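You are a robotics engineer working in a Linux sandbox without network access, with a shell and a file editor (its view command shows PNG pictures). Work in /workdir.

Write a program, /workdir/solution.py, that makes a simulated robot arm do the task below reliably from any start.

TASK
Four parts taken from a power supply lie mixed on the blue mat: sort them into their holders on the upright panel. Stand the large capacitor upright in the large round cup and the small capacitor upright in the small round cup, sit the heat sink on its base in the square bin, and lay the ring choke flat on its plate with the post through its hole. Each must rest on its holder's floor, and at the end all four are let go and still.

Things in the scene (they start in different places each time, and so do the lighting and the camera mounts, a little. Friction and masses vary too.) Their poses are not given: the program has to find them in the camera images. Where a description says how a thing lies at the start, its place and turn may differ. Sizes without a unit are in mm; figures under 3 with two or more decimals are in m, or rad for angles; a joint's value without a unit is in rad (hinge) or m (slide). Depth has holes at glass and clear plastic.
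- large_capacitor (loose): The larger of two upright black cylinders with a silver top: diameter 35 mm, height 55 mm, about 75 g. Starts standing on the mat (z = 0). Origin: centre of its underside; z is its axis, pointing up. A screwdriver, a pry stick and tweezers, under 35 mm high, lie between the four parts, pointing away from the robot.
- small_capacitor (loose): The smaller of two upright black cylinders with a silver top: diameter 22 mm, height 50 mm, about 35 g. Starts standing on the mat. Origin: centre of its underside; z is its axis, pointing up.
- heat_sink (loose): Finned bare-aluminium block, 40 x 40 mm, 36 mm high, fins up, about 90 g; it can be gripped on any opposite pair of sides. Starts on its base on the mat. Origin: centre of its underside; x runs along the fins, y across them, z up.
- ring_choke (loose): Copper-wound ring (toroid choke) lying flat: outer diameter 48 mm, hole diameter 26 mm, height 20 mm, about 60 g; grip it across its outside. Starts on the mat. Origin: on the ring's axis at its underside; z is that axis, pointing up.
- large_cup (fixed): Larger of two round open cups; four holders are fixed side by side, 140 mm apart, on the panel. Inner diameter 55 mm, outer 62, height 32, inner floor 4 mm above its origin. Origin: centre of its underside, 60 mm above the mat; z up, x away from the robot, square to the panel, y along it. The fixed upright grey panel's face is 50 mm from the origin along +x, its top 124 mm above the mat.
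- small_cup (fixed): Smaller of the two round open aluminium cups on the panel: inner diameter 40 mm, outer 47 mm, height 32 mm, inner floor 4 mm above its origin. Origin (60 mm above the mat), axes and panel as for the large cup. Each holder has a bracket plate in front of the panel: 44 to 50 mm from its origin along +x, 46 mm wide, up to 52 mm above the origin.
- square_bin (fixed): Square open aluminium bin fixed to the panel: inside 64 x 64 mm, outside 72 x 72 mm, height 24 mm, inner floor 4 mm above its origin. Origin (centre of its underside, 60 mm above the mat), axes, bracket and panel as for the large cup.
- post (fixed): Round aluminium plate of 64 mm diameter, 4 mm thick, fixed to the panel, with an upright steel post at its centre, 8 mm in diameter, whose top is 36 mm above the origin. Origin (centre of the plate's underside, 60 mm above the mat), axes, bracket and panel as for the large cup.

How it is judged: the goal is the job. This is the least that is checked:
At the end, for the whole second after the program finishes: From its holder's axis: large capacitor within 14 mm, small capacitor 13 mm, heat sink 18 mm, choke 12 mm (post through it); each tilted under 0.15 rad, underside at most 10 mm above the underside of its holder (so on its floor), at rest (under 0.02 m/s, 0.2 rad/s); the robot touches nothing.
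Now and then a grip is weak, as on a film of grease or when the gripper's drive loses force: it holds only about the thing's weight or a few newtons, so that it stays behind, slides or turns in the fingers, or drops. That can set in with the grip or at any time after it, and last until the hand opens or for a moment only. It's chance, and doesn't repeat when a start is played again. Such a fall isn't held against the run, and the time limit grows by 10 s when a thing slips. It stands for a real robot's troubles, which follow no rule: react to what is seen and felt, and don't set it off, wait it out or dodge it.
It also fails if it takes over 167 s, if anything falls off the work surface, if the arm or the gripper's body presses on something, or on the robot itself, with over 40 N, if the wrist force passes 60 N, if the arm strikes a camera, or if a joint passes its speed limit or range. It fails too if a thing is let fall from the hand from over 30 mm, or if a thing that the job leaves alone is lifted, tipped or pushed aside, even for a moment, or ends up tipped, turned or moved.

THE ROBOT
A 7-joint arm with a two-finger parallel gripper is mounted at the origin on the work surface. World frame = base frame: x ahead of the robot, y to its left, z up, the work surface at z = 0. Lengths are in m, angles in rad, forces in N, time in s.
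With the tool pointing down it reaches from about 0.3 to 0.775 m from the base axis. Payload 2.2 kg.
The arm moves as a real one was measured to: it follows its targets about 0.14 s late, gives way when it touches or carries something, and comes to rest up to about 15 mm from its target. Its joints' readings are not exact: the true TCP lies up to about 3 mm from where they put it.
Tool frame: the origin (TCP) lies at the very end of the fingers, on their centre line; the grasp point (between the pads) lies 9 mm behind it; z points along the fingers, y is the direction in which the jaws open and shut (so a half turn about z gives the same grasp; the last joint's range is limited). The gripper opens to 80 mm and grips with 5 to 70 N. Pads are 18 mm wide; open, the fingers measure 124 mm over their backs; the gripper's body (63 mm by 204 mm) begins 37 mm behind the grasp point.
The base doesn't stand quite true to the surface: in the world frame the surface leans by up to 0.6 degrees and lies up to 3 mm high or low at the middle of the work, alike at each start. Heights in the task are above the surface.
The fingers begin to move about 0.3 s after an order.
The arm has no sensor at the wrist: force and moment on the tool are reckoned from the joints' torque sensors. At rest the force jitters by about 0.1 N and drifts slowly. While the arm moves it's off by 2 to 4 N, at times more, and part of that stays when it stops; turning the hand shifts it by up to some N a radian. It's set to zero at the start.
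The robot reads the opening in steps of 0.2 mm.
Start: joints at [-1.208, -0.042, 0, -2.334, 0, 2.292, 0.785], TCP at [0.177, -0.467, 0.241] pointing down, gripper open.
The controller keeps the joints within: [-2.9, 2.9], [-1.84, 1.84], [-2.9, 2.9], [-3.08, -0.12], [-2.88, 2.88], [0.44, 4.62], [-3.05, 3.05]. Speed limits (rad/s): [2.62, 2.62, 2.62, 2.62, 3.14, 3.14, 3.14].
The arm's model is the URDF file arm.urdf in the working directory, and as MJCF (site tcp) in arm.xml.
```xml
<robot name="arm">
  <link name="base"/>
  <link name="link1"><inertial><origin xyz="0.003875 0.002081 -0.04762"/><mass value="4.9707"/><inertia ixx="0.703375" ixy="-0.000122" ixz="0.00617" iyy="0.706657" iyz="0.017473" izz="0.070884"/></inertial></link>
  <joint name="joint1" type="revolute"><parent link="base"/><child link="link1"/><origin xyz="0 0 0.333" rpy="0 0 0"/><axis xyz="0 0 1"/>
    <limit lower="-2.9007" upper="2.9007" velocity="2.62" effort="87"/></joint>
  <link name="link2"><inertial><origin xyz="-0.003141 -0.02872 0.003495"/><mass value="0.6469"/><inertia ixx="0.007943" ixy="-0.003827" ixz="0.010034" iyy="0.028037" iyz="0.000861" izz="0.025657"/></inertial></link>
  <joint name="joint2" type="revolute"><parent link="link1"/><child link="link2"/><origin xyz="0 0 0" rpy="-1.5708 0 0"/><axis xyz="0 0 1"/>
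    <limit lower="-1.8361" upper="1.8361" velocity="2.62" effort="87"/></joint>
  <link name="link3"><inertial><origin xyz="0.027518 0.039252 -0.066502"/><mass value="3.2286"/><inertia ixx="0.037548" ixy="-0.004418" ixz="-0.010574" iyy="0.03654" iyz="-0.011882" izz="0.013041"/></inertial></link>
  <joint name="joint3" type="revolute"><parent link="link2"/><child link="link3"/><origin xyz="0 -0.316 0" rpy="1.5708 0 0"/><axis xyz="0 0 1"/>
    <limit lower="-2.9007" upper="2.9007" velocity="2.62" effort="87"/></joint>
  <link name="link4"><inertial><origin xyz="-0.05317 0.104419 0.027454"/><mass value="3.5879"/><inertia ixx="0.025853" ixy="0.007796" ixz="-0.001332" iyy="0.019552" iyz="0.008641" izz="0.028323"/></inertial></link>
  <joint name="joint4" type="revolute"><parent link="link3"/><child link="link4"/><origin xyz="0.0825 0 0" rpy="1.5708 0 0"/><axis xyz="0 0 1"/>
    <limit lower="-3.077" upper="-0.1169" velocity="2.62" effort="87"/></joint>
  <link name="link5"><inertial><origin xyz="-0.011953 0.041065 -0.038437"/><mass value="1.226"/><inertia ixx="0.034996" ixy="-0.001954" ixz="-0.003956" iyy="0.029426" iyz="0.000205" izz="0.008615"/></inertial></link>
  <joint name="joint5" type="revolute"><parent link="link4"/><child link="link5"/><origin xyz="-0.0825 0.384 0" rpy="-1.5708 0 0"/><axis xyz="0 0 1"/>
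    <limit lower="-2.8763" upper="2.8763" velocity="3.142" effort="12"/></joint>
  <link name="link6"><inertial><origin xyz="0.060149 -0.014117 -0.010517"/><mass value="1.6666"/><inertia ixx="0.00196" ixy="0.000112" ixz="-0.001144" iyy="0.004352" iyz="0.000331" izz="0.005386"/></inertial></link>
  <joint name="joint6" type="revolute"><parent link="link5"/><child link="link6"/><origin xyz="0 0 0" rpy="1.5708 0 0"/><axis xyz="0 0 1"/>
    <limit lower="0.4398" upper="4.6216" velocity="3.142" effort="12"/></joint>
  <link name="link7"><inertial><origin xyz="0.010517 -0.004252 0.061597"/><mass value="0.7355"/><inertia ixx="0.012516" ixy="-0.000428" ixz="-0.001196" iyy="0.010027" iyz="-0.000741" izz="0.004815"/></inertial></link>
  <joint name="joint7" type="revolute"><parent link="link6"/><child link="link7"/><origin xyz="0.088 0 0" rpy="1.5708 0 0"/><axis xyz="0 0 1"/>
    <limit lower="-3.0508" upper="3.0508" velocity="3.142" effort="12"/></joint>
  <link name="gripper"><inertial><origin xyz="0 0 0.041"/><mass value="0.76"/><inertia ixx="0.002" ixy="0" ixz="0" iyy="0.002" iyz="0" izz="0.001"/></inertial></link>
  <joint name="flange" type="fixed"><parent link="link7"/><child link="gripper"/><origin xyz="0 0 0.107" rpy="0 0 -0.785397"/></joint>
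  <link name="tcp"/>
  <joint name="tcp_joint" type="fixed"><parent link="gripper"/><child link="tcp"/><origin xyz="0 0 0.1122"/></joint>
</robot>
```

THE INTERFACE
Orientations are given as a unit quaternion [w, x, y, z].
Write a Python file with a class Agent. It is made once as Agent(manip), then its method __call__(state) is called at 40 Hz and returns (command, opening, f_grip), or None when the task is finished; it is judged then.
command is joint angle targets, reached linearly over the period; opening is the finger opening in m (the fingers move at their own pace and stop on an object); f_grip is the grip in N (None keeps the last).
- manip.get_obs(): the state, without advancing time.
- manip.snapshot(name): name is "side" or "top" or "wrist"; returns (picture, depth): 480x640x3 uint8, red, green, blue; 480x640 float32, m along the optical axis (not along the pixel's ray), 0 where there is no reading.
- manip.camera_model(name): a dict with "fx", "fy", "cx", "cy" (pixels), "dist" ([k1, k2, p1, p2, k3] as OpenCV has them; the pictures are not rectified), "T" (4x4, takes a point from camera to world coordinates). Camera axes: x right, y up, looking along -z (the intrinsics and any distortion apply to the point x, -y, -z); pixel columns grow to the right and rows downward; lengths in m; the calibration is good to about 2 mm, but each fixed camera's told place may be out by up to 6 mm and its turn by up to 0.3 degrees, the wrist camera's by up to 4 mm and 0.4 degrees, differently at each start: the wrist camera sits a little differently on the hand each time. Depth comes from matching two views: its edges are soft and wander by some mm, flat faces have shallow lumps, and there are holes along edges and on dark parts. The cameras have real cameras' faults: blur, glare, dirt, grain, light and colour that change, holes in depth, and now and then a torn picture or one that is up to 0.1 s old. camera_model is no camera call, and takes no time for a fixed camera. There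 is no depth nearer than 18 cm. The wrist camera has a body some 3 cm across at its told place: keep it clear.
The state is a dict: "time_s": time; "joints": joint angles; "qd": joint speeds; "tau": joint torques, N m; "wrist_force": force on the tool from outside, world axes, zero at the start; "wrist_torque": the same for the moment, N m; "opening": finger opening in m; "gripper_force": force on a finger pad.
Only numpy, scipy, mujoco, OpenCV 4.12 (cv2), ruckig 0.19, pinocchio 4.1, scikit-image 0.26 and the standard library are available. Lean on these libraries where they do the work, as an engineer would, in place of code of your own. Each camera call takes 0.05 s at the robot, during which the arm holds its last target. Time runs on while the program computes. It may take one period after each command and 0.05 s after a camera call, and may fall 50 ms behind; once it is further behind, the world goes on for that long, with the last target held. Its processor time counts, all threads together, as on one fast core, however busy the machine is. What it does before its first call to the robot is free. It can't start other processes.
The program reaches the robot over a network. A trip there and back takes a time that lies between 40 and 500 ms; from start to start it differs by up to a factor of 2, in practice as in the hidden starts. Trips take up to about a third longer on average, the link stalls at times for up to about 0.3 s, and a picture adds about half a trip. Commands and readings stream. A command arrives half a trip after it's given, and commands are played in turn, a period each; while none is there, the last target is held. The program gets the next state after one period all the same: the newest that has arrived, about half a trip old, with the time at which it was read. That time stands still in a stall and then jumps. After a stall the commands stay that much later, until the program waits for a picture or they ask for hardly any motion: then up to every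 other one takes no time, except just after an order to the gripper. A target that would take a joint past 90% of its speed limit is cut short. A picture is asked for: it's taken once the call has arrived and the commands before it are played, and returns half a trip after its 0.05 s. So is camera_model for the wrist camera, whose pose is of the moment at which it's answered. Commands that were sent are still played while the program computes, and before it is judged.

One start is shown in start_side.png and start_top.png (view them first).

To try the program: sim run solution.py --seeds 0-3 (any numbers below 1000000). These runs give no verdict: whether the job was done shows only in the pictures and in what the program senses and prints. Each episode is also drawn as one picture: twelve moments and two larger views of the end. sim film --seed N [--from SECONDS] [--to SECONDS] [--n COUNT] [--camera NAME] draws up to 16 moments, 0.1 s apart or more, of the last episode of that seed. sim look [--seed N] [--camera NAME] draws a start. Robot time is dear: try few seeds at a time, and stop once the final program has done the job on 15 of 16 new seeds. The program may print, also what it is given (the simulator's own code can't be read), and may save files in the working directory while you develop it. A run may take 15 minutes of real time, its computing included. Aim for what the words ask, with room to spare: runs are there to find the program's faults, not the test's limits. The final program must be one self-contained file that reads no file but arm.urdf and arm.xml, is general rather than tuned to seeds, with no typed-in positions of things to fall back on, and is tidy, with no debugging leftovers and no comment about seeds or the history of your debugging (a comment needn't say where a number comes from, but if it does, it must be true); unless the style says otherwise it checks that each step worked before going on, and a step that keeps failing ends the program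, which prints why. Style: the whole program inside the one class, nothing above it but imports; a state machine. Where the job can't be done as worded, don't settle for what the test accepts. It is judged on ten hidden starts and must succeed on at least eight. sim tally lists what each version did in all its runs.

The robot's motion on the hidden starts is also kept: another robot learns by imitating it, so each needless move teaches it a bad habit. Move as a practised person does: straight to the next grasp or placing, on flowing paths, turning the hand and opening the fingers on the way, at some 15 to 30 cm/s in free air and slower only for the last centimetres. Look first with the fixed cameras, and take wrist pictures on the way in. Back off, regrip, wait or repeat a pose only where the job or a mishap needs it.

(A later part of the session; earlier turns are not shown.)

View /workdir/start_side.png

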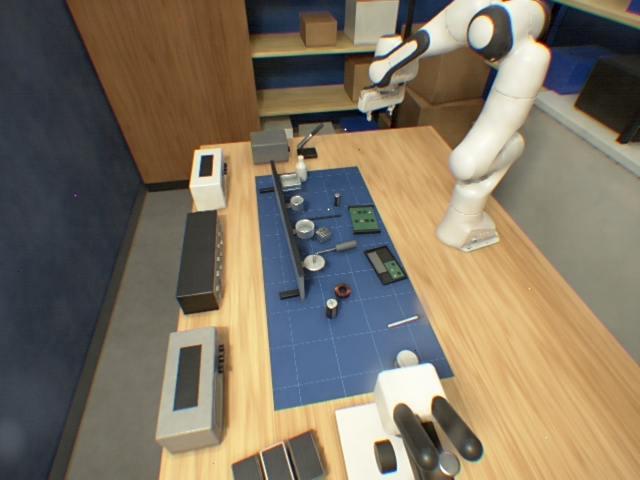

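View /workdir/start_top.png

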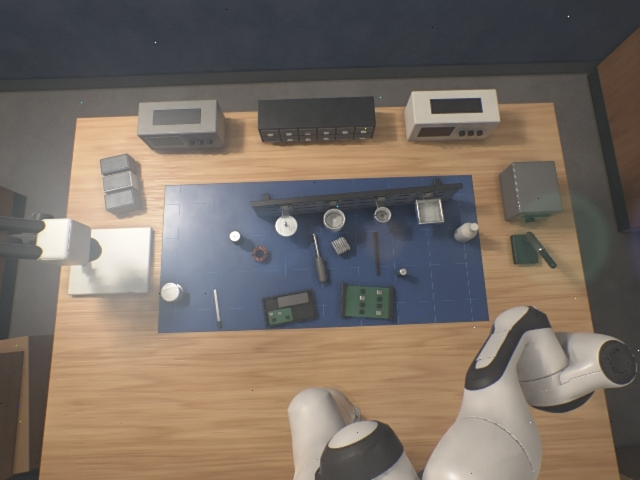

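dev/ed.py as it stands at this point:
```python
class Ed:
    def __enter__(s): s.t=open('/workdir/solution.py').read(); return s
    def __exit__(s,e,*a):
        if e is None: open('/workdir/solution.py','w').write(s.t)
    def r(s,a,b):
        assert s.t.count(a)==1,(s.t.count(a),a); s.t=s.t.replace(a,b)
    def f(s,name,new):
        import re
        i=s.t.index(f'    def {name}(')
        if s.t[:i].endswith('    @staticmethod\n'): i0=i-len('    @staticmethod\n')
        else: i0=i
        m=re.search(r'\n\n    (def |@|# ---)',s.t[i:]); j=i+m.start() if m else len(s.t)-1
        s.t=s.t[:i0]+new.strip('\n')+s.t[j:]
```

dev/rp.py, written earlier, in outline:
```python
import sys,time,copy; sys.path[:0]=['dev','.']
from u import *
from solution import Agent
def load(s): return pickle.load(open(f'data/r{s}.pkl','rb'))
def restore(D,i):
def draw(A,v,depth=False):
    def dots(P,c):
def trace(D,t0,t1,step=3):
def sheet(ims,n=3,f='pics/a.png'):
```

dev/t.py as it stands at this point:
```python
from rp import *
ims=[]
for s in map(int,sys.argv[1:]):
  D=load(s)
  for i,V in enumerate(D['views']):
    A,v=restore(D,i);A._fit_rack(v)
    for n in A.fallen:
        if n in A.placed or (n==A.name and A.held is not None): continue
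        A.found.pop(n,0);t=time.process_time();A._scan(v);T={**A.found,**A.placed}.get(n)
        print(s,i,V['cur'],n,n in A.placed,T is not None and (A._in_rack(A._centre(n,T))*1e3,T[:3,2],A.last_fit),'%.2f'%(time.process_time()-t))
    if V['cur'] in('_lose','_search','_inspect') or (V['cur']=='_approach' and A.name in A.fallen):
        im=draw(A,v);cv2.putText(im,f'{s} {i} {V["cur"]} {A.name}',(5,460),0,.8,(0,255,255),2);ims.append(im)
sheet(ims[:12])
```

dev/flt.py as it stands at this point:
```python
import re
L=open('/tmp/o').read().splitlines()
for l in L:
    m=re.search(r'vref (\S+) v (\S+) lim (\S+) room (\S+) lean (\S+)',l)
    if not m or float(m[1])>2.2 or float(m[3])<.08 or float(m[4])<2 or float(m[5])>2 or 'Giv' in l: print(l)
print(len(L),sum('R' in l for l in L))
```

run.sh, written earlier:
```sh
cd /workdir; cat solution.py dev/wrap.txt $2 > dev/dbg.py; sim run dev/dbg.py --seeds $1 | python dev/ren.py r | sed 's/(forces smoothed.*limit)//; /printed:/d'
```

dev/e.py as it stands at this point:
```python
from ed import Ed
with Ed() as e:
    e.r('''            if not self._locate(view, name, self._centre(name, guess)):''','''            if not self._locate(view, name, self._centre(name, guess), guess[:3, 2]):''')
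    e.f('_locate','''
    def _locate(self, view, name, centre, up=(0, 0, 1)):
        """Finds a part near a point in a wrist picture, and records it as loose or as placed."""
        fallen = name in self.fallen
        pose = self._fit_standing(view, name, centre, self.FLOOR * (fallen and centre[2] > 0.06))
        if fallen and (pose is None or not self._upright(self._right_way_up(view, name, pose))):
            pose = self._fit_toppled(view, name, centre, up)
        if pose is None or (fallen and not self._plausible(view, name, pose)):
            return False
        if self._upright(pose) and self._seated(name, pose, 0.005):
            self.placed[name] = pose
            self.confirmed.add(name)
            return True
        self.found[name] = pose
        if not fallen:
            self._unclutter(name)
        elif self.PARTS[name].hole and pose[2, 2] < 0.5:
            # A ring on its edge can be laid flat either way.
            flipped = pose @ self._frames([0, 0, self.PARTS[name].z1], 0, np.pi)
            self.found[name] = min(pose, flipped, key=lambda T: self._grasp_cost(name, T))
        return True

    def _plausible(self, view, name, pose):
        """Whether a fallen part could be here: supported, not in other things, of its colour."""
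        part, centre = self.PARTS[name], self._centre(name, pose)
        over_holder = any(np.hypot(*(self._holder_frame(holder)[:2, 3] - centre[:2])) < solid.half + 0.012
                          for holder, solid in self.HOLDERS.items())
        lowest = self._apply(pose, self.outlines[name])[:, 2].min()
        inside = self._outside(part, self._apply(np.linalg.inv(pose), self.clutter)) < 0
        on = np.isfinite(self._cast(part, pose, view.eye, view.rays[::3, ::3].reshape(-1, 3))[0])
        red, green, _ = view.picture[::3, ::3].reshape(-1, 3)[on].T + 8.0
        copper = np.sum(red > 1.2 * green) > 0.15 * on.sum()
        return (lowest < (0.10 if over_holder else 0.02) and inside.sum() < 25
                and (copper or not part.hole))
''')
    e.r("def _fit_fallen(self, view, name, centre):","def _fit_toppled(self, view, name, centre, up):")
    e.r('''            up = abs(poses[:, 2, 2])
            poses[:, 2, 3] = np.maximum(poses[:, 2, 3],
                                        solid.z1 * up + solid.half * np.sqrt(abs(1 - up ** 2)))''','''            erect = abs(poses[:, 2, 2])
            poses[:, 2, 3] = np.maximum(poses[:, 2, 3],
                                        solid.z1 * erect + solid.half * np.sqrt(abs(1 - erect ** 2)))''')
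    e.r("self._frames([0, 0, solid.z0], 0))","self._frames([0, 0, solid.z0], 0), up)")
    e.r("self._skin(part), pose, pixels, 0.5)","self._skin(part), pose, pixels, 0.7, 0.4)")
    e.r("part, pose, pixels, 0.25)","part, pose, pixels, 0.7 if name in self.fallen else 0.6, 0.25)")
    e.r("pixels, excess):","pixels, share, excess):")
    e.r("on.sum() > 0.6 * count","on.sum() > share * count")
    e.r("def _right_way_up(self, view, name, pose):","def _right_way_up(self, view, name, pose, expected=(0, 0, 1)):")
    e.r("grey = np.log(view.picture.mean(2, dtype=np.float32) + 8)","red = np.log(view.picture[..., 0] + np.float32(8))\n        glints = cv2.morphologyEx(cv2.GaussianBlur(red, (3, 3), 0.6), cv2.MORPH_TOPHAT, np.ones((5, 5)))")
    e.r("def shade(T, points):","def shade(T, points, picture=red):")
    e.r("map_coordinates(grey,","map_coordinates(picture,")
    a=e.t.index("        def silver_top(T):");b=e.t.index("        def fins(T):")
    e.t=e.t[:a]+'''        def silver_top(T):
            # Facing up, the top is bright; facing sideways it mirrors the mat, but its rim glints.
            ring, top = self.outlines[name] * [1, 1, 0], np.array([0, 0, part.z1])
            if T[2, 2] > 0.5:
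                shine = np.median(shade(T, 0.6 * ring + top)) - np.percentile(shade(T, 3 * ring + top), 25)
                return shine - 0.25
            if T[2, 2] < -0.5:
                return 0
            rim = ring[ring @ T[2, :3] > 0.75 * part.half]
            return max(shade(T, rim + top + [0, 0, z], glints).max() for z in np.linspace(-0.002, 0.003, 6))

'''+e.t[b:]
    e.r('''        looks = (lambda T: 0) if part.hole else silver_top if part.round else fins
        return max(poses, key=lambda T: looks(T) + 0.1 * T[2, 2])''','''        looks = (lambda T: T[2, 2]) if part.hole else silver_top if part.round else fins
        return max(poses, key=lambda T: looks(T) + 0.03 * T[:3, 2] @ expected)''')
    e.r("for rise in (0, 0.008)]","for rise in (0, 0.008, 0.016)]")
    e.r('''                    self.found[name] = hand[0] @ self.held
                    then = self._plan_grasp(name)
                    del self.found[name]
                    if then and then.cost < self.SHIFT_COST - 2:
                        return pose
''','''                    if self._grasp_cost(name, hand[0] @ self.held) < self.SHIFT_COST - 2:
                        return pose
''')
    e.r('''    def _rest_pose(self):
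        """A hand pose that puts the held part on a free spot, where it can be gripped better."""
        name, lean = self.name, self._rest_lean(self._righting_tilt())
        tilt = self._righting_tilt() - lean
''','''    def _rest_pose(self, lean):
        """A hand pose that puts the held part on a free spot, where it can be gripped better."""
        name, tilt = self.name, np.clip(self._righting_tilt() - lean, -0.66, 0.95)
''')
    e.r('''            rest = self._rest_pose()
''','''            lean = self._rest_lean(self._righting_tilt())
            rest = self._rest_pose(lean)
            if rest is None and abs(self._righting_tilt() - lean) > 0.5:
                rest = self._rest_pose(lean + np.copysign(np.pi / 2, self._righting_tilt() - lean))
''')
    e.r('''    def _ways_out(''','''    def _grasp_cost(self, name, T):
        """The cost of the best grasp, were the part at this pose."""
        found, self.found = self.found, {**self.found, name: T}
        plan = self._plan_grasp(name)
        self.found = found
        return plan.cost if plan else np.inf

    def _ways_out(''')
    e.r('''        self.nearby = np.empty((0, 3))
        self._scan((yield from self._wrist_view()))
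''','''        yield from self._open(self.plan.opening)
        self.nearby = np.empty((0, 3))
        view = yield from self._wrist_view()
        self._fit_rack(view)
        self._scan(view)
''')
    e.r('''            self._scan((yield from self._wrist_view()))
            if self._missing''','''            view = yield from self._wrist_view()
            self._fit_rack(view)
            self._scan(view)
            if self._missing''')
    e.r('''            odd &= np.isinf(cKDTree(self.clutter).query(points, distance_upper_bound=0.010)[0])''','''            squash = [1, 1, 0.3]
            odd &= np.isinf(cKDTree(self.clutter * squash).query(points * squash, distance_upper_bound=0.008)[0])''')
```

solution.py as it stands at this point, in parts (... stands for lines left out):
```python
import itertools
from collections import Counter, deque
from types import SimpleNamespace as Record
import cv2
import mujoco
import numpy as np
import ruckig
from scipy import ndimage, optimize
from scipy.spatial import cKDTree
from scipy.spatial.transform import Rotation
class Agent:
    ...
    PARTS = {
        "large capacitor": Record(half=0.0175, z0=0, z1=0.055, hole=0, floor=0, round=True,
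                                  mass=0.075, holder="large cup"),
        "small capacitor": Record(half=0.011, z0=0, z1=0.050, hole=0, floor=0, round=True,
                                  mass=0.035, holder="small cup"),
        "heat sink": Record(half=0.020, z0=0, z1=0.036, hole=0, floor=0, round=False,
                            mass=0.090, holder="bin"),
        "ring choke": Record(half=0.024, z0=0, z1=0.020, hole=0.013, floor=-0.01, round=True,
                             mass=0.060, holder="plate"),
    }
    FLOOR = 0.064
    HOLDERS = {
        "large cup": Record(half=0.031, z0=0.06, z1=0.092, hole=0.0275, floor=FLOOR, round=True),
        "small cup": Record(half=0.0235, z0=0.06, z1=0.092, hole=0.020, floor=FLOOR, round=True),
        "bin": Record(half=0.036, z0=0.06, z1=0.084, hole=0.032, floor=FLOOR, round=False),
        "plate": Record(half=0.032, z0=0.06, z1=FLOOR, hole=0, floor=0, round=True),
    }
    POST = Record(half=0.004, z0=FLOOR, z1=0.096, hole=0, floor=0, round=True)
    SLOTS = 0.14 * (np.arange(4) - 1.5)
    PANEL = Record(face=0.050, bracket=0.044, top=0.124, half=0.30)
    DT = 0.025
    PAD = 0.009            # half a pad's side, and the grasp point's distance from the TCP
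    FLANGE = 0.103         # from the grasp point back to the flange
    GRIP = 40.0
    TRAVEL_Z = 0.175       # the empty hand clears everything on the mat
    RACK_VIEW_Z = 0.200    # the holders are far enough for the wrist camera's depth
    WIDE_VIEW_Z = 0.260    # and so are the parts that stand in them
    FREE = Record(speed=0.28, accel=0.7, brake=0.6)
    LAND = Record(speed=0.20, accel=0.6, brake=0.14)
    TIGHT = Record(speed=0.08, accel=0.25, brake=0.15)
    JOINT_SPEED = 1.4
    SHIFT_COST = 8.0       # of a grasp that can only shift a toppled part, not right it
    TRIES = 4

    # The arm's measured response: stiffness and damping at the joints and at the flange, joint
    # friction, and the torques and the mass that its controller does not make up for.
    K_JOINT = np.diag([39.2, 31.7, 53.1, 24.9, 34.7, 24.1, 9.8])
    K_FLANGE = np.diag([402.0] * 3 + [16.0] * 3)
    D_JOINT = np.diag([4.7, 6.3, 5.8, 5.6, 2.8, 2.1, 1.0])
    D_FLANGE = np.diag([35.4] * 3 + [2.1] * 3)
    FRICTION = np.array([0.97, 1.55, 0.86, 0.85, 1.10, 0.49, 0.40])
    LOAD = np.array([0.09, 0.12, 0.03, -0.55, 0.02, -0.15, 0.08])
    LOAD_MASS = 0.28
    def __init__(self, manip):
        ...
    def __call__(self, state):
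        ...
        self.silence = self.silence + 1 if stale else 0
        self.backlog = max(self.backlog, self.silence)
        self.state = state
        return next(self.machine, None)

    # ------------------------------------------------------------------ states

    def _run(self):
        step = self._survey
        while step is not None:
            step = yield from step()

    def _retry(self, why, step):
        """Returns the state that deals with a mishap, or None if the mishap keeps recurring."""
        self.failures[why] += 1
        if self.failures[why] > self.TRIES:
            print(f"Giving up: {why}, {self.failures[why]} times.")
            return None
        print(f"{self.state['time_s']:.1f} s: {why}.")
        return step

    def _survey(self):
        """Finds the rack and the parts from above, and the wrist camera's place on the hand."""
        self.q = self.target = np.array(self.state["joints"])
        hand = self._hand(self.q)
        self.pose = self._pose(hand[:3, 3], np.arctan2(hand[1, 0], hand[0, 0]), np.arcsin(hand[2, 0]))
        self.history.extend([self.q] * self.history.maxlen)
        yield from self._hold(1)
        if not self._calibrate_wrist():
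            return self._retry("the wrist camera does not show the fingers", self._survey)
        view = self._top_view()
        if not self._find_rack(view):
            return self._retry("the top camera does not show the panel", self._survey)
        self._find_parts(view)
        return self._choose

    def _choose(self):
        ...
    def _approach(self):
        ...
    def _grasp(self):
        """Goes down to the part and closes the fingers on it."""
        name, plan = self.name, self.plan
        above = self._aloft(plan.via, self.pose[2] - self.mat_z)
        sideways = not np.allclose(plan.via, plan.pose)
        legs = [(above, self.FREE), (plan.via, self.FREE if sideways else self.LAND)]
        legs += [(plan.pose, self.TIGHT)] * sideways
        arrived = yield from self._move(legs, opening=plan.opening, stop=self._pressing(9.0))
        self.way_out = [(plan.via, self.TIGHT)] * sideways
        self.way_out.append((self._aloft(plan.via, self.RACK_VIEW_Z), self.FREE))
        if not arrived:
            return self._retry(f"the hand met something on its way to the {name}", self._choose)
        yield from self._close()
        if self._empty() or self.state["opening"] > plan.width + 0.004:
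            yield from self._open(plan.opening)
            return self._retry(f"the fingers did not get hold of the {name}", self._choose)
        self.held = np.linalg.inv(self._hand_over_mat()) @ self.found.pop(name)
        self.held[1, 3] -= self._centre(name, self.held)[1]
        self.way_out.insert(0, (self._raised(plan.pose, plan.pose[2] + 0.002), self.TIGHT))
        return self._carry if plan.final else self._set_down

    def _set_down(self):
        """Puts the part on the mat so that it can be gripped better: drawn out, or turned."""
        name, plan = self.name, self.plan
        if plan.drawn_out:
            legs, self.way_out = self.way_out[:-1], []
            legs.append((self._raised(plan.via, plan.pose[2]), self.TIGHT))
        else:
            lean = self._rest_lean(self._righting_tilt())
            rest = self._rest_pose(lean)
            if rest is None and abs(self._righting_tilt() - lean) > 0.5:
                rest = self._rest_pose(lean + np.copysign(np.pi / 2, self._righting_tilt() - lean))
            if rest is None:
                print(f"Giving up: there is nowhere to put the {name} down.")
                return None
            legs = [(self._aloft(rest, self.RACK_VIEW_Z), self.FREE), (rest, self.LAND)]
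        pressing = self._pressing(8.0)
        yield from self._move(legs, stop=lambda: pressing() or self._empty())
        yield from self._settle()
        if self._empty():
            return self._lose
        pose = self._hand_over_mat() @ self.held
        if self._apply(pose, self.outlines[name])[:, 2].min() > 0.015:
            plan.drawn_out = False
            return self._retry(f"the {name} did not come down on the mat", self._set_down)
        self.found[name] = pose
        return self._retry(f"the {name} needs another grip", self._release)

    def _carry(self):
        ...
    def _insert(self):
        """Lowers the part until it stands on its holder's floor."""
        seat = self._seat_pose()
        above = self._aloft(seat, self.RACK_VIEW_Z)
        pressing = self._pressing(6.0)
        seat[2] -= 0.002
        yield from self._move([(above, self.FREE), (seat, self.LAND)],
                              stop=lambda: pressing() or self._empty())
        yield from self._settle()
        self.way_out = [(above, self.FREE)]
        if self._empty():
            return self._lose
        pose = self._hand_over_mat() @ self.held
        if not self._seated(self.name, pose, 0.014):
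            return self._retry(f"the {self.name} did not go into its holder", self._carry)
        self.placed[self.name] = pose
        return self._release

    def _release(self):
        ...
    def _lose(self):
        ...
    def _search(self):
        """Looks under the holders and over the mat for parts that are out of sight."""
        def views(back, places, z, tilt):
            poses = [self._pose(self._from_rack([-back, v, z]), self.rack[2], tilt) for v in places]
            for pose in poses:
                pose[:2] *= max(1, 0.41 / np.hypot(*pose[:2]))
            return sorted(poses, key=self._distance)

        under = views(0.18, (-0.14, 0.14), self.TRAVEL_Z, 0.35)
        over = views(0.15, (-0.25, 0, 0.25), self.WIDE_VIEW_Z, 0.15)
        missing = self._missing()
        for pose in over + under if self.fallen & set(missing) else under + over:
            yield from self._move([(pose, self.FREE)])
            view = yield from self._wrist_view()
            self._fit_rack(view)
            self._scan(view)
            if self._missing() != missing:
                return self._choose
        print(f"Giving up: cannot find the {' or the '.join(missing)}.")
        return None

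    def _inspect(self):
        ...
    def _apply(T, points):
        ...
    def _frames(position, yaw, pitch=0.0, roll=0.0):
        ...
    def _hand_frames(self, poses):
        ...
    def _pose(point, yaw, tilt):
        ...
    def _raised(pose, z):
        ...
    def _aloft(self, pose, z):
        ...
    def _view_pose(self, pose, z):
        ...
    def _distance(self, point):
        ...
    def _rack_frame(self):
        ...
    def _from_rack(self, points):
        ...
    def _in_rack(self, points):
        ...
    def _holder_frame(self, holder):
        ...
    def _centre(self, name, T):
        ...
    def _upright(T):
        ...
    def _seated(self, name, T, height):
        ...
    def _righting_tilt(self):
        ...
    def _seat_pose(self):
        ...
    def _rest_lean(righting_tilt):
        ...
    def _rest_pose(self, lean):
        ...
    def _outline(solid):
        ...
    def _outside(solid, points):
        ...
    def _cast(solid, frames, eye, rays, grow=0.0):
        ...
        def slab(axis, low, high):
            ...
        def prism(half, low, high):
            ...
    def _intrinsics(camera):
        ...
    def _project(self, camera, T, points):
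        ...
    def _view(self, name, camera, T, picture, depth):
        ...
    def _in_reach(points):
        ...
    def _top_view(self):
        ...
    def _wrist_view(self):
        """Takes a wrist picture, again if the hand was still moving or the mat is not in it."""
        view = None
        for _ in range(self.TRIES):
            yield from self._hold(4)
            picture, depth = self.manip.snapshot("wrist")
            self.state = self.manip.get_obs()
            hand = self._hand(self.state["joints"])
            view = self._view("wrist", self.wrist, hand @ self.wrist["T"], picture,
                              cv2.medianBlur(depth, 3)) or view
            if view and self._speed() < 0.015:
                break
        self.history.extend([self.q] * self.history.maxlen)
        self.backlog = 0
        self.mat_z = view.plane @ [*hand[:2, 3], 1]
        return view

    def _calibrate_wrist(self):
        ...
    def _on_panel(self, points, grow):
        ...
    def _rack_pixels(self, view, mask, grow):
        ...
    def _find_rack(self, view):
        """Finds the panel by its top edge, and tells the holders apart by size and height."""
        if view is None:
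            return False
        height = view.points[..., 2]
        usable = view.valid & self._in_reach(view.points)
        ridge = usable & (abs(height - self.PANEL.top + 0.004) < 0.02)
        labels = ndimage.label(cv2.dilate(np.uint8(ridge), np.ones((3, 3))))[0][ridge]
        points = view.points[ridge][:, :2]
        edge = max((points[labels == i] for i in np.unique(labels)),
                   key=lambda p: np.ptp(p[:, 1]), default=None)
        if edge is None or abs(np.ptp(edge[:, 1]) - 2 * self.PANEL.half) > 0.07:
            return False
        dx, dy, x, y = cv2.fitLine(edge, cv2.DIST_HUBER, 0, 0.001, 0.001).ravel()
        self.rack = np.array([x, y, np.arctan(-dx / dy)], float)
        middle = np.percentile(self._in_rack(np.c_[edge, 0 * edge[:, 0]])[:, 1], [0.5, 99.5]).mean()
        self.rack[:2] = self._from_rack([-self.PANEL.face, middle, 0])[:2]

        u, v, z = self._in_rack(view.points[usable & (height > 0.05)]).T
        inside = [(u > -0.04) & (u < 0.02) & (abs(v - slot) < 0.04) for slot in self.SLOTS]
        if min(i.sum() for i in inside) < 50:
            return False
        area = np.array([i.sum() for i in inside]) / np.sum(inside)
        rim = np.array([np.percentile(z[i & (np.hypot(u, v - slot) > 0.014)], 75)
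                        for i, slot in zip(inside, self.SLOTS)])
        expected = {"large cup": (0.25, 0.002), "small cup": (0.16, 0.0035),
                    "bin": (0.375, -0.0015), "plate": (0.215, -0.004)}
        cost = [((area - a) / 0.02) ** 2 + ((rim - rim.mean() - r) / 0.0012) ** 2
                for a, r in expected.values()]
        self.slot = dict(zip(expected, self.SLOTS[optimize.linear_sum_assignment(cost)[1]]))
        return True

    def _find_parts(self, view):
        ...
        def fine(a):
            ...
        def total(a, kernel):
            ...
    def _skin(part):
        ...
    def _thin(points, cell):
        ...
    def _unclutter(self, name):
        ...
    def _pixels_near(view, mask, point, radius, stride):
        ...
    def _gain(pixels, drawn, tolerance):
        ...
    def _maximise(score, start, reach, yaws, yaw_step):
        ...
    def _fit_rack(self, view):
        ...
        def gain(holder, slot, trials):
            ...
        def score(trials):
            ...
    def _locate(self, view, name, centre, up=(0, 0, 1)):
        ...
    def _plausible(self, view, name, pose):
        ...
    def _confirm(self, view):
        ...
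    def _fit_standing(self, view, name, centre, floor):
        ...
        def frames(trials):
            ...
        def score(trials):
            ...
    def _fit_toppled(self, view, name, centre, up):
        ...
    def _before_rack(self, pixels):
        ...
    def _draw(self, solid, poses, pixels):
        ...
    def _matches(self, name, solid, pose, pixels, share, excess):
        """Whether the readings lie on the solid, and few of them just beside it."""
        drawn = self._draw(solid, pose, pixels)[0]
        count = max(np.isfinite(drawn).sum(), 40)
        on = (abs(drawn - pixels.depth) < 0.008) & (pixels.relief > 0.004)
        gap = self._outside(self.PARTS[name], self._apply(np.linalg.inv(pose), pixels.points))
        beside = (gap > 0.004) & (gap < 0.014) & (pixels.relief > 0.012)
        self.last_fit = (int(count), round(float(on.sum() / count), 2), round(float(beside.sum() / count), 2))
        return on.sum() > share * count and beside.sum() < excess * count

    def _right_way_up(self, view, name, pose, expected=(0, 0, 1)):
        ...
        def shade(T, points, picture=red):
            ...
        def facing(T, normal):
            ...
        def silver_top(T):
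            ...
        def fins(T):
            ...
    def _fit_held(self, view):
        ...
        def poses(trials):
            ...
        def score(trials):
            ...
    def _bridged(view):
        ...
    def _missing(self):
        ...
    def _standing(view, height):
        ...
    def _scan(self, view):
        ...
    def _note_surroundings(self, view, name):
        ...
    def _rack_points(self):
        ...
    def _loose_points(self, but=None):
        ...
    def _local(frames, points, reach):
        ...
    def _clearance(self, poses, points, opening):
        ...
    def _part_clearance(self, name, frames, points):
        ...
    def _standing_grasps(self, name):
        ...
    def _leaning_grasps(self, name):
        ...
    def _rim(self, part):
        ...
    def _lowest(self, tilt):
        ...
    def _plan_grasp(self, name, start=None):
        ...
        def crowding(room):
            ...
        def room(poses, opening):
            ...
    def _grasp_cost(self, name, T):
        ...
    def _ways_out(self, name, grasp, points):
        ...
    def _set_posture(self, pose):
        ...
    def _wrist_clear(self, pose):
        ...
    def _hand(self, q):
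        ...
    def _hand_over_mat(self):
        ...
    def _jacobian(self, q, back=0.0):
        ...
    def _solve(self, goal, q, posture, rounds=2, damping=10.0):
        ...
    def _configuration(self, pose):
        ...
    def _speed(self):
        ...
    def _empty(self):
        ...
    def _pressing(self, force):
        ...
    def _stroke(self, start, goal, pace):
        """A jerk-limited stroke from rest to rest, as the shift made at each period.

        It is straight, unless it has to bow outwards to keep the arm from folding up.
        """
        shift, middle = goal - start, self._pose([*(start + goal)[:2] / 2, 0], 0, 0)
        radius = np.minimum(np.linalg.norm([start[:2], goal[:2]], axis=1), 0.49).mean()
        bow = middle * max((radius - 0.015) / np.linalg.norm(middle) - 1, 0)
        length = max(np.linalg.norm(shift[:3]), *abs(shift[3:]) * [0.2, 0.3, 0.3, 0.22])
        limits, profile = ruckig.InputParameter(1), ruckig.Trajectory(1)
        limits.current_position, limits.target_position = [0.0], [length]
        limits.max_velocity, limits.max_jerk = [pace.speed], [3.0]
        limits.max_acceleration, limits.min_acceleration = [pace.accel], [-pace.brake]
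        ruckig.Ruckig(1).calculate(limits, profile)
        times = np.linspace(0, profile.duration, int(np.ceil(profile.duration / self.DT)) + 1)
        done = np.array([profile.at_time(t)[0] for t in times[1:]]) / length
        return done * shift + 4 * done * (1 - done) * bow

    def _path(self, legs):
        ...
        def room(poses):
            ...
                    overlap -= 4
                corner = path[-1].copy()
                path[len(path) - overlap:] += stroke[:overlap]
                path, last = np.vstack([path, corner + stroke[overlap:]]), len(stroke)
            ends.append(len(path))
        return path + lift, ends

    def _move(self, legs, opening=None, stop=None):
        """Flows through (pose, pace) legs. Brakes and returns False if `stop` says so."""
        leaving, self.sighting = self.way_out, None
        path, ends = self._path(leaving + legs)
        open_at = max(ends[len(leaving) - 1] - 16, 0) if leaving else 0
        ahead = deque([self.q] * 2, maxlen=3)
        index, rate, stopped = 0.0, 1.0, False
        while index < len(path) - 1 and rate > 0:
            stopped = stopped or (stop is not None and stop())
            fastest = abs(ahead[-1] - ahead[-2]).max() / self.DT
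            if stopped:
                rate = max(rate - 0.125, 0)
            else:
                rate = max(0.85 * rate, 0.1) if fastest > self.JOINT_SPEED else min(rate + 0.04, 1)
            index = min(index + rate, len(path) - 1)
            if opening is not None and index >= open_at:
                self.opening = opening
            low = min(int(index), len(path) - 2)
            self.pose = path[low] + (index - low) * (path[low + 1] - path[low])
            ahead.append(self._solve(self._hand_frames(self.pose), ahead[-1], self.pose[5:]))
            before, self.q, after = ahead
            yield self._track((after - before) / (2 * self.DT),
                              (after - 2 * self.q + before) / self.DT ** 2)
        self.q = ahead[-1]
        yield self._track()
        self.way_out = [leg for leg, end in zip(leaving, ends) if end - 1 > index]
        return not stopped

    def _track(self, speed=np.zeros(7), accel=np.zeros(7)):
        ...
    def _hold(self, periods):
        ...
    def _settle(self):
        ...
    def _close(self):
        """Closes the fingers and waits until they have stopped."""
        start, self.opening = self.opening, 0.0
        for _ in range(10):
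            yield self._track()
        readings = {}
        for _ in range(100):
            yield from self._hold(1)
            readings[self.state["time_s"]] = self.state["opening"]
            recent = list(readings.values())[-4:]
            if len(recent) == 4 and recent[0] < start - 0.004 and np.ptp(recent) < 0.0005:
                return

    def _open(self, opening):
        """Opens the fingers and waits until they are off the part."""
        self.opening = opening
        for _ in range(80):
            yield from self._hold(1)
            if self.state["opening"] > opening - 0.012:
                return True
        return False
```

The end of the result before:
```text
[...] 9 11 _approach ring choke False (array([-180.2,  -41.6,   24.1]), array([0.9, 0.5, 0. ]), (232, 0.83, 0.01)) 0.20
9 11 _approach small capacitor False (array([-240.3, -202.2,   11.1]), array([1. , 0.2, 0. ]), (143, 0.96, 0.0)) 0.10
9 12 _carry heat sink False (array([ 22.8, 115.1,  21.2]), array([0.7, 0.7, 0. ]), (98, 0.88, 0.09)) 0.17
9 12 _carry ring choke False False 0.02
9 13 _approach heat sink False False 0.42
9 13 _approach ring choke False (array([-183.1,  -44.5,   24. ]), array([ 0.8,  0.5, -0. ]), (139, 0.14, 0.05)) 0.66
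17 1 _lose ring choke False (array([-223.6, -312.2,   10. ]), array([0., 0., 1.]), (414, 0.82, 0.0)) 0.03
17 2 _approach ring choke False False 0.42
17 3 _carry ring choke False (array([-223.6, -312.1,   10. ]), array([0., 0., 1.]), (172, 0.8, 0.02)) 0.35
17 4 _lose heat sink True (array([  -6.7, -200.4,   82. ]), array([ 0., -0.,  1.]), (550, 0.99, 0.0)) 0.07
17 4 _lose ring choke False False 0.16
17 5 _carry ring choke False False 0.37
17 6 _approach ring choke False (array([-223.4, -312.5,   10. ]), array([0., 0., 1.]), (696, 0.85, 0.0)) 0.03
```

```bash
cd /workdir; cat > dev/e.py <<'E'
from ed import Ed
with Ed() as e:
    e.r("self._skin(part), pose, pixels, 0.7, 0.4)","self._skin(part), pose, pixels)")
    e.r("part, pose, pixels, 0.7 if name in self.fallen else 0.6, 0.25)","part, pose, pixels)")
    e.r("pixels, share, excess):","pixels):")
    e.r("count = max(np.isfinite(drawn).sum(), 40)","count = max(np.isfinite(drawn).sum(), 70 if name in self.fallen else 40)")
    e.r("on.sum() > share * count and beside.sum() < excess * count","on.sum() > (0.6 if solid.hole else 0.66) * count and beside.sum() < 0.28 * count")
    e.f('_run','''
    def _run(self):
        step = self._survey
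        try:
            while step is not None:
                step = yield from step()
        except RuntimeError as why:
            print(f"Giving up: {why}.")
''')
    e.f('_retry','''
    def _retry(self, why, step):
        """Returns the state that deals with a mishap, unless the mishap keeps recurring."""
        self.failures[why] += 1
        if self.failures[why] > self.TRIES:
            raise RuntimeError(f"{why}, {self.failures[why]} times")
        print(f"{self.state['time_s']:.1f} s: {why}.")
        return step
''')
    e.r('''                print(f"Giving up: there is nowhere to put the {name} down.")
                return None
''','''                raise RuntimeError(f"there is nowhere to put the {name} down")
''')
    e.r('''        print(f"Giving up: cannot find the {' or the '.join(missing)}.")
        return None
''','''        raise RuntimeError(f"cannot find the {' or the '.join(missing)}")
''')
    e.r('''                break
        self.history.extend''','''                break
        if view is None:
            raise RuntimeError("the wrist camera does not show the mat")
        self.history.extend''')
    e.r('''            view = yield from self._wrist_view()
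            if by_rack:
                self._fit_rack(view)
            del self.found[name]
            if not self._locate(view, name, self._centre(name, guess), guess[:3, 2]):
                self._scan(view)
''','''            for _ in range(2):
                view = yield from self._wrist_view()
                if by_rack:
                    self._fit_rack(view)
                if self._locate(view, name, self._centre(name, guess), guess[:3, 2]):
                    break
            else:
                del self.found[name]
                self._scan(view)
''')
    e.r('''            self.confirmed.add(name)
            return True
''','''            self.confirmed.add(name)
            self.found.pop(name, None)
            return True
''')
    e.r('''            return self._retry(f"the {self.name} did not go into its holder", self._carry)
''','''            why = f"the {self.name} did not go into its holder"
            if self.failures[why] % 2:
                self.fallen.add(self.name)
                return self._retry(why, self._set_down)
            return self._retry(why, self._carry)
''')
    e.r('''            yield from self._open(plan.opening)
''','''            yield from self._open(plan.opening)
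            self.fallen.add(name)
''')
    e.r('''    FREE = Record(speed=0.28, accel=0.7, brake=0.6)
    LAND = Record(speed=0.20, accel=0.6, brake=0.14)
    TIGHT = Record(speed=0.08, accel=0.25, brake=0.15)
''','''    # Paces: top speed, acceleration, and the length at the end over which to ease in.
    FREE = Record(speed=0.28, accel=0.65, ease=0)
    LAND = Record(speed=0.22, accel=0.55, ease=0.025)
    TIGHT = Record(speed=0.09, accel=0.25, ease=0.008)
''')
    a=e.t.index("        limits, profile = ruckig");b=e.t.index("        return done * shift")
    e.t=e.t[:a]+'''        phases = [(length, 0.0, pace.accel)]
        if length > 2 * pace.ease > 0:
            phases = [(length - pace.ease, np.sqrt(0.22 * pace.ease), pace.accel), (length, 0.0, 0.13)]
        limits, profiles = ruckig.InputParameter(1), []
        limits.current_position, limits.max_velocity, limits.max_jerk = [0.0], [pace.speed], [3.0]
        for end, speed, accel in phases:
            limits.target_position, limits.target_velocity = [end], [speed]
            limits.max_acceleration = [accel]
            profiles.append(ruckig.Trajectory(1))
            ruckig.Ruckig(1).calculate(limits, profiles[-1])
            limits.current_position, limits.current_velocity = [end], [speed]
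        first, total = profiles[0].duration, sum(profile.duration for profile in profiles)
        done = np.array([(profiles[-1].at_time(t - first) if t > first else profiles[0].at_time(t))[0]
                         for t in np.linspace(0, total, int(total / self.DT) + 2)[1:]]) / length
'''+e.t[b:]
    e.r('''    def _move(self, legs, opening=None, stop=None):
        """Flows through (pose, pace) legs. Brakes and returns False if `stop` says so."""''','''    def _move(self, legs, opening=None, stop=None, grip=False):
        """Flows through (pose, pace) legs. Brakes and returns False if `stop` says so.

        With `grip`, the slow fingers are told to close just before the end.
        """''')
    e.r('''                self.opening = opening
            low =''','''                self.opening = 0.0 if grip and not stopped and index > len(path) - 7 else opening
            low =''')
    e.r("arrived = yield from self._move(legs, opening=plan.opening, stop=self._pressing(9.0))","arrived = yield from self._move(legs, plan.opening, self._pressing(9.0), grip=True)")
    e.r('''        start, self.opening = self.opening, 0.0
''','''        start, self.opening = self.plan.opening, 0.0
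''')
E
python dev/e.py; cat > dev/t.py <<'E'
from rp import *
import glob
from scipy import ndimage
o=[]
for f in glob.glob('data/r*.pkl'):
  D=pickle.load(open(f,'rb'))
  for i,V in enumerate(D['views']):
    _,(im,d),st=D['shots'][V['shot']];a=V['attrs']
    if a['held'] is not None or st['opening']<.035: continue
    j=st['opening']/2-.0005;uv=proj(np.array([[0,-j,.009],[0,j,.009]]),a['wrist']);k=cv2.medianBlur(np.uint8(d==0),5);m=int(uv[:,0].mean());r=int(uv[0,1]);p=k[r-10:r+10]
    o.append((m-p[:,m::-1].argmax(1).mean()-uv[0,0],m+p[:,m:].argmax(1).mean()-uv[1,0]))
    if abs(sum(o[-1]))>8: print(f,i,o[-1])
print(len(o),np.mean(o,0),np.std(o,0))
E
python dev/t.py; OMP_NUM_THREADS=1 python dev/loc.py 'range(0,60)' > /tmp/o;python dev/flt.py | cut -c1-200; head -3 /tmp/o
sed -i 's/dropped=set(); n=0/dropped=set(SKIP); n=0/' dev/drop.txt
(echo "SKIP=['small capacitor','ring choke']"; cat dev/drop.txt) > /tmp/d1; (echo "SKIP=['large capacitor']"; cat dev/drop.txt) > /tmp/d2; bash dev/run.sh 6 /tmp/d1;  bash dev/run.sh 20 /tmp/d2
```

```text
data/r17.pkl 2 (np.float64(-0.7086130329805087), np.float64(-10.869212919203449))
data/r9.pkl 9 (np.float64(1.2186672243901455), np.float64(-28.604727169794558))
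data/r9.pkl 10 (np.float64(28.61866722439015), np.float64(-13.654727169794569))
60 [ 1.4 -2.3] [10.3 10.5]
0 0
seed 6: stopped at 134.17 s: the program stopped with an error, or used up its computing time (134.17 s, 4.55 s of it while the program computed)
  peaks : {'wrist_N': 6.9, 'joint_speed': 0.49}
    Traceback (most recent call last):
      File "/workdir/dev/dbg.py", line 1512, in __call__
        r=super().__call__(st)
      File "/workdir/dev/dbg.py", line 1503, in __call__
        if r is None: s.dump()
                      ~~~~~~^^
      File "/workdir/dev/dbg.py", line 1498, in dump
        _pk.dump(dict(log=s.log,shots=s.manip.shots,models=s.manip.models,views=s.views),open('/workdir/data/g%s.pkl'%k,'wb'))
        ~~~~~~~~^^^^^^^^^^^^^^^^^^^^^^^^^^^^^^^^^^^^^^^^^^^^^^^^^^^^^^^^^^^^^^^^^^^^^^^^^^^^^^^^^^^^^^^^^^^^^^^^^^^^^^^^^^^^^^
    OSError: [Errno 27] File too large
      3.8 _approach large capacitor [-171.5 -236.6    0. ] [0. 0. 1.] (543, 0.92, 0.03) cost 0.0 room 39 [-1.5  0.  -0.  -0. ] [0. 0. 0.] 
      6.1 _grasp err [-0.3  0.1  0.8] open 34.3 F 40
    DROP large capacitor [-147.4 -193.4  190.4]
    9.1 s: the large capacitor slipped out of the fingers.
    13.0 s: the large capacitor has not come to rest.
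     13.0 _approach large capacitor [-24.5 124.6  18.5] [-1. -0. -0.] (310, 0.92, 0.01) cost 2.3 room 29 [188.5 -39.   -6.5   7.3] [-50.   1.  20.] 
     14.4 _approach large capacitor [-24.5 127.7  17.5] [-1.  -0.1  0. ] (264, 0.93, 0.01) cost 2.2 room 14 [186.1 -31.  -13.4   6.7] [0. 0. 0.] 
     17.3 _grasp err [-0.1 -0.8  1.9] open 34.3 F 40
     23.3 _insert err [-0.5 -0.7  1.1] open 34.3 F 40 dFz 2.7 rack [630.4  74.1 -23. ] mat 3.9 [ 0.5  2.  -0.9] [-29.1 -43. ]
     26.6 _approach heat sink [-185.7  -13.9    0. ] [ 0. -0.  1.] (632, 0.97, 0.01) cost 0.6 room 36 [-91.1   0.   -0.   -0. ] [0. 0. 0.] 
     29.0 _grasp err [-0.4  0.   0.7] open 39.6 F 40
    DROP heat sink [-144.3   35.9  198.1]
    32.2 s: the heat sink slipped out of the fingers.
     34.8 _approach heat sink [-42.1  68.2  39.5] [ 0.  0. -1.] (178, 0.92, 0.03) cost 13.0 room 6 [ 8.8 49.8 -2.7  6.7] [-54.4  -8.4   2. ] REGRIP
     37.6 _grasp err [-1.4 -0.5  0.4] open 50.2 F 40
    39.0 s: the heat sink needs another grip.
     43.2 _approach heat sink [-95.9  57.7  39. ] [ 0.  0. -1.] (180, 0.91, 0.02) cost 6.3 room 17 [136.2 -39.   -6.  -84.4] [0. 0. 0.] REGRIP
     48.9 _grasp err [-0.3 -0.4  1.3] open 39.8 F 40
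    54.1 s: the heat sink needs another grip.
     58.4 _approach small capacitor [-104.4  303.8    0. ] [0. 0. 1.] (170, 0.85, 0.03) cost 0.0 room 26 [-1.1  0.  -0.  -0. ] [0. 0. 0.] 
     60.8 _grasp err [-0.3 -0.4  1. ] open 21.2 F 40
     65.3 _insert err [0.1 0.9 2.1] open 21.2 F 40 dFz 1.3 rack [631.   77.3 -17.6] mat 2.5 [1.5 1.9 0. ] [-21.4 -73. ]
     68.3 _approach ring choke [-176.  -345.1    0. ] [0. 0. 1.] (508, 0.82, 0.0) cost 0.0 room 27 [-1.  0. -0. -0.] [0. 0. 0.] 
     70.8 _grasp err [-0.1  0.8  0.9] open 47.1 F 40
     75.0 _insert err [-0.1 -0.1  1.8] open 47.4 F 9 dFz -0.7 rack [631.   77.3 -16.7] mat 2.4 [1. 1. 0.] [ -56. -138.]
     78.8 _approach heat sink [-224.7  206.3   18.4] [0.1 1.  0. ] (236, 0.69, 0.02) cost 1.6 room 15 [ 81.8 -31.  -11.  -13.9] [0. 0. 0.] 
     81.5 _grasp err [-0.  -0.6  1.1] open 39.6 F 40
     86.5 _insert err [1.1 0.1 5.1] open 39.6 F 40 dFz 4.0 rack [630.7  74.2 -16.4] mat 3.3 [0.  0.4 6.1] [-19. -42.]
    89.8 s: the heat sink did not show as seated.
     92.5 _approach heat sink [ -2.3 227.3  83.1] [ 0.1 -1.   0. ] (202, 0.9, 0.02) cost 16.3 room 1 [ 95.6 -15.   -8.3  -9.6] [0. 0. 0.] REGRIP
     95.2 _grasp err [-0.2 -0.6  0.4] open 35.7 F 40
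    99.5 s: the heat sink needs another grip.
    104.5 s: the heat sink is not where it was thought to be.
    110.5 _approach heat sink [-132.9  279.2   21.1] [ 0.5 -0.8  0. ] (215, 0.78, 0.05) cost 8.5 room 39 [123.   0.  -0.  -0.] [0. 0. 0.] REGRIP
    113.1 _grasp err [-0.1 -0.4  0.4] open 35.7 F 40
    117.7 s: the heat sink needs another grip.
    122.6 s: the heat sink is not where it was thought to be.
    127.3 _approach heat sink [-135.   251.2   20. ] [ 0.9  0.5 -0. ] (167, 0.9, 0.02) cost 8.2 room 17 [31.  20.  -1.7 -0.1] [0. 0. 0.] REGRIP
    129.8 _grasp err [-0.3 -0.6  0.7] open 39.8 F 40
    Traceback (most recent call last):
      File "/workdir/dev/dbg.py", line 1500, in __call__
        try: r=super().__call__(st)
               ~~~~~~~~~~~~~~~~^^^^
      File "/workdir/dev/dbg.py", line 121, in __call__
        return next(self.machine, None)
      File "/workdir/dev/dbg.py", line 1485, in _run
        s.cur=step.__name__; step=yield from step()
                                  ^^^^^^^^^^^^^^^^^
      File "/workdir/dev/dbg.py", line 253, in _set_down
        return self._retry(f"the {name} needs another grip", self._release)
               ~~~~~~~~~~~^^^^^^^^^^^^^^^^^^^^^^^^^^^^^^^^^^^^^^^^^^^^^^^^^
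      File "/workdir/dev/dbg.py", line 137, in _retry
        raise RuntimeError(f"{why}, {self.failures[why]} times")
    RuntimeError: the heat sink needs another grip, 5 times
    
seed 6 drawn, picture: /workdir/pics/film_40_6.png
1 run
6
seed 20: ran (39.76 s, 2.33 s of it while the program computed)
  peaks : {'wrist_N': 4.35, 'joint_speed': 0.44}
      3.4 _approach ring choke [-159.8 -379.5    0. ] [0. 0. 1.] (508, 0.76, 0.0) cost 0.0 room 27 [ 0.5  0.  -0.  -0. ] [0. 0. 0.] 
      5.7 _grasp err [0.3 1.1 0.7] open 47.3 F 40
    DROP ring choke [-133.8 -352.   182.4]
    8.8 s: the ring choke slipped out of the fingers.
      8.8 _approach ring choke [ -52.3 -304.4    0. ] [0. 0. 1.] (282, 0.75, 0.0) cost 0.8 room 21 [10.6 15.  14.   4.1] [0. 0. 0.] 
     11.8 _grasp err [-0.2  0.4  1.1] open 47.1 F 40
     15.4 _insert err [-0.2  0.1  1.4] open 47.1 F 40 dFz 0.8 rack [601.9  70.6  12.1] mat 2.1 [-0.9  0.  -0.2] [-44.3 -78. ]
     17.9 _approach heat sink [-180.1 -166.2    0. ] [0. 0. 1.] (640, 0.98, 0.01) cost 0.3 room 15 [-37.6   0.   -0.   -0. ] [0. 0. 0.] 
     20.2 _grasp err [-0.5  0.1  0.3] open 39.6 F 40
    DROP heat sink [-170.4 -153.4  159.6]
    23.0 s: the heat sink slipped out of the fingers.
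     25.5 _approach large capacitor [-254.5  187.5    0. ] [0. 0. 1.] (524, 0.91, 0.03) cost 0.0 room 31 [ 0.6  0.  -0.  -0. ] [0. 0. 0.] 
     27.7 _grasp err [ 0.  -0.9  0.8] open 34.3 F 40
     31.7 _insert err [-0.2 -0.5  2.5] open 34.3 F 40 dFz 0.7 rack [601.9  71.6   7.6] mat 2.4 [0.9 2.1 0. ] [-30. -55.]
    34.6 s: there is no room to grasp the heat sink.
    35.6 s: there is no room to grasp the heat sink.
    36.4 s: there is no room to grasp the heat sink.
    37.2 s: there is no room to grasp the heat sink.
    Traceback (most recent call last):
      File "/workdir/dev/dbg.py", line 1500, in __call__
        try: r=super().__call__(st)
               ~~~~~~~~~~~~~~~~^^^^
      File "/workdir/dev/dbg.py", line 121, in __call__
        return next(self.machine, None)
      File "/workdir/dev/dbg.py", line 1485, in _run
        s.cur=step.__name__; step=yield from step()
                                  ^^^^^^^^^^^^^^^^^
      File "/workdir/dev/dbg.py", line 204, in _approach
        return self._retry(f"there is no room to grasp the {name}", self._choose)
               ~~~~~~~~~~~^^^^^^^^^^^^^^^^^^^^^^^^^^^^^^^^^^^^^^^^^^^^^^^^^^^^^^^
      File "/workdir/dev/dbg.py", line 137, in _retry
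        raise RuntimeError(f"{why}, {self.failures[why]} times")
    RuntimeError: there is no room to grasp the heat sink, 5 times
    
seed 20 drawn, picture: /workdir/pics/film_41_20.png
1 run
20
  weak ['_carry', 7.03, 7.45] [3.4 0.  0.  0.  0.  0.  0.  0.  0.  0.  0.  0.  0.  0.  0.  0.  0.  0. ] [48.2 49.6 51.  51.  50.1 48.5 46.6 45.1 42.9 39.6 38.1 34.8 33.1 30.7 29.  24.8 22.3 19.8]
  weak ['_carry', 21.32, 21.76] [0.2 0.  0.  0.  0.  0.  0.  0.  0.  0.  0.  0.  0.  0.  0.  0.  0.  0. ] [40.1 42.  42.7 43.4 42.6 41.2 38.5 37.1 34.  31.7 30.1 26.8 25.1 22.6 20.1 18.6 14.4 11.9]
multiprocessing.pool.RemoteTraceback: 
"""
Traceback (most recent call last):
  File "/workdir/dev/loc.py", line 43, in run
    r=A(st)
  File "/workdir/solution.py", line 121, in __call__
    return next(self.machine, None)
  File "/workdir/dev/loc.py", line 25, in go
    while step: A.cur=step.__name__;step=yield from step();ends.append((A.cur,(A._hand(d.qpos)[:3,3]-A.pose[:3])*1e3,A.plan,A.name))
                                         ^^^^^^^^^^^^^^^^^
  File "/workdir/solution.py", line 335, in _search
    raise RuntimeError(f"cannot find the {' or the '.join(missing)}")
RuntimeError: cannot find the small capacitor
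"""

The above exception was the direct cause of the following exception:

Traceback (most recent call last):
  File "/workdir/dev/loc.py", line 62, in <module>
    R=Pool(4).map(run,eval(sys.argv[1]))
RuntimeError: cannot find the small capacitor
Traceback (most recent call last):
  File "<stdin>", line 4, in <module>
  File "/workdir/dev/rp.py", line 5, in load
    def load(s): return pickle.load(open(f'data/r{s}.pkl','rb'))
                        ~~~~~~~~~~~^^^^^^^^^^^^^^^^^^^^^^^^^^^^^
_pickle.UnpicklingError: pickle data was truncated
```

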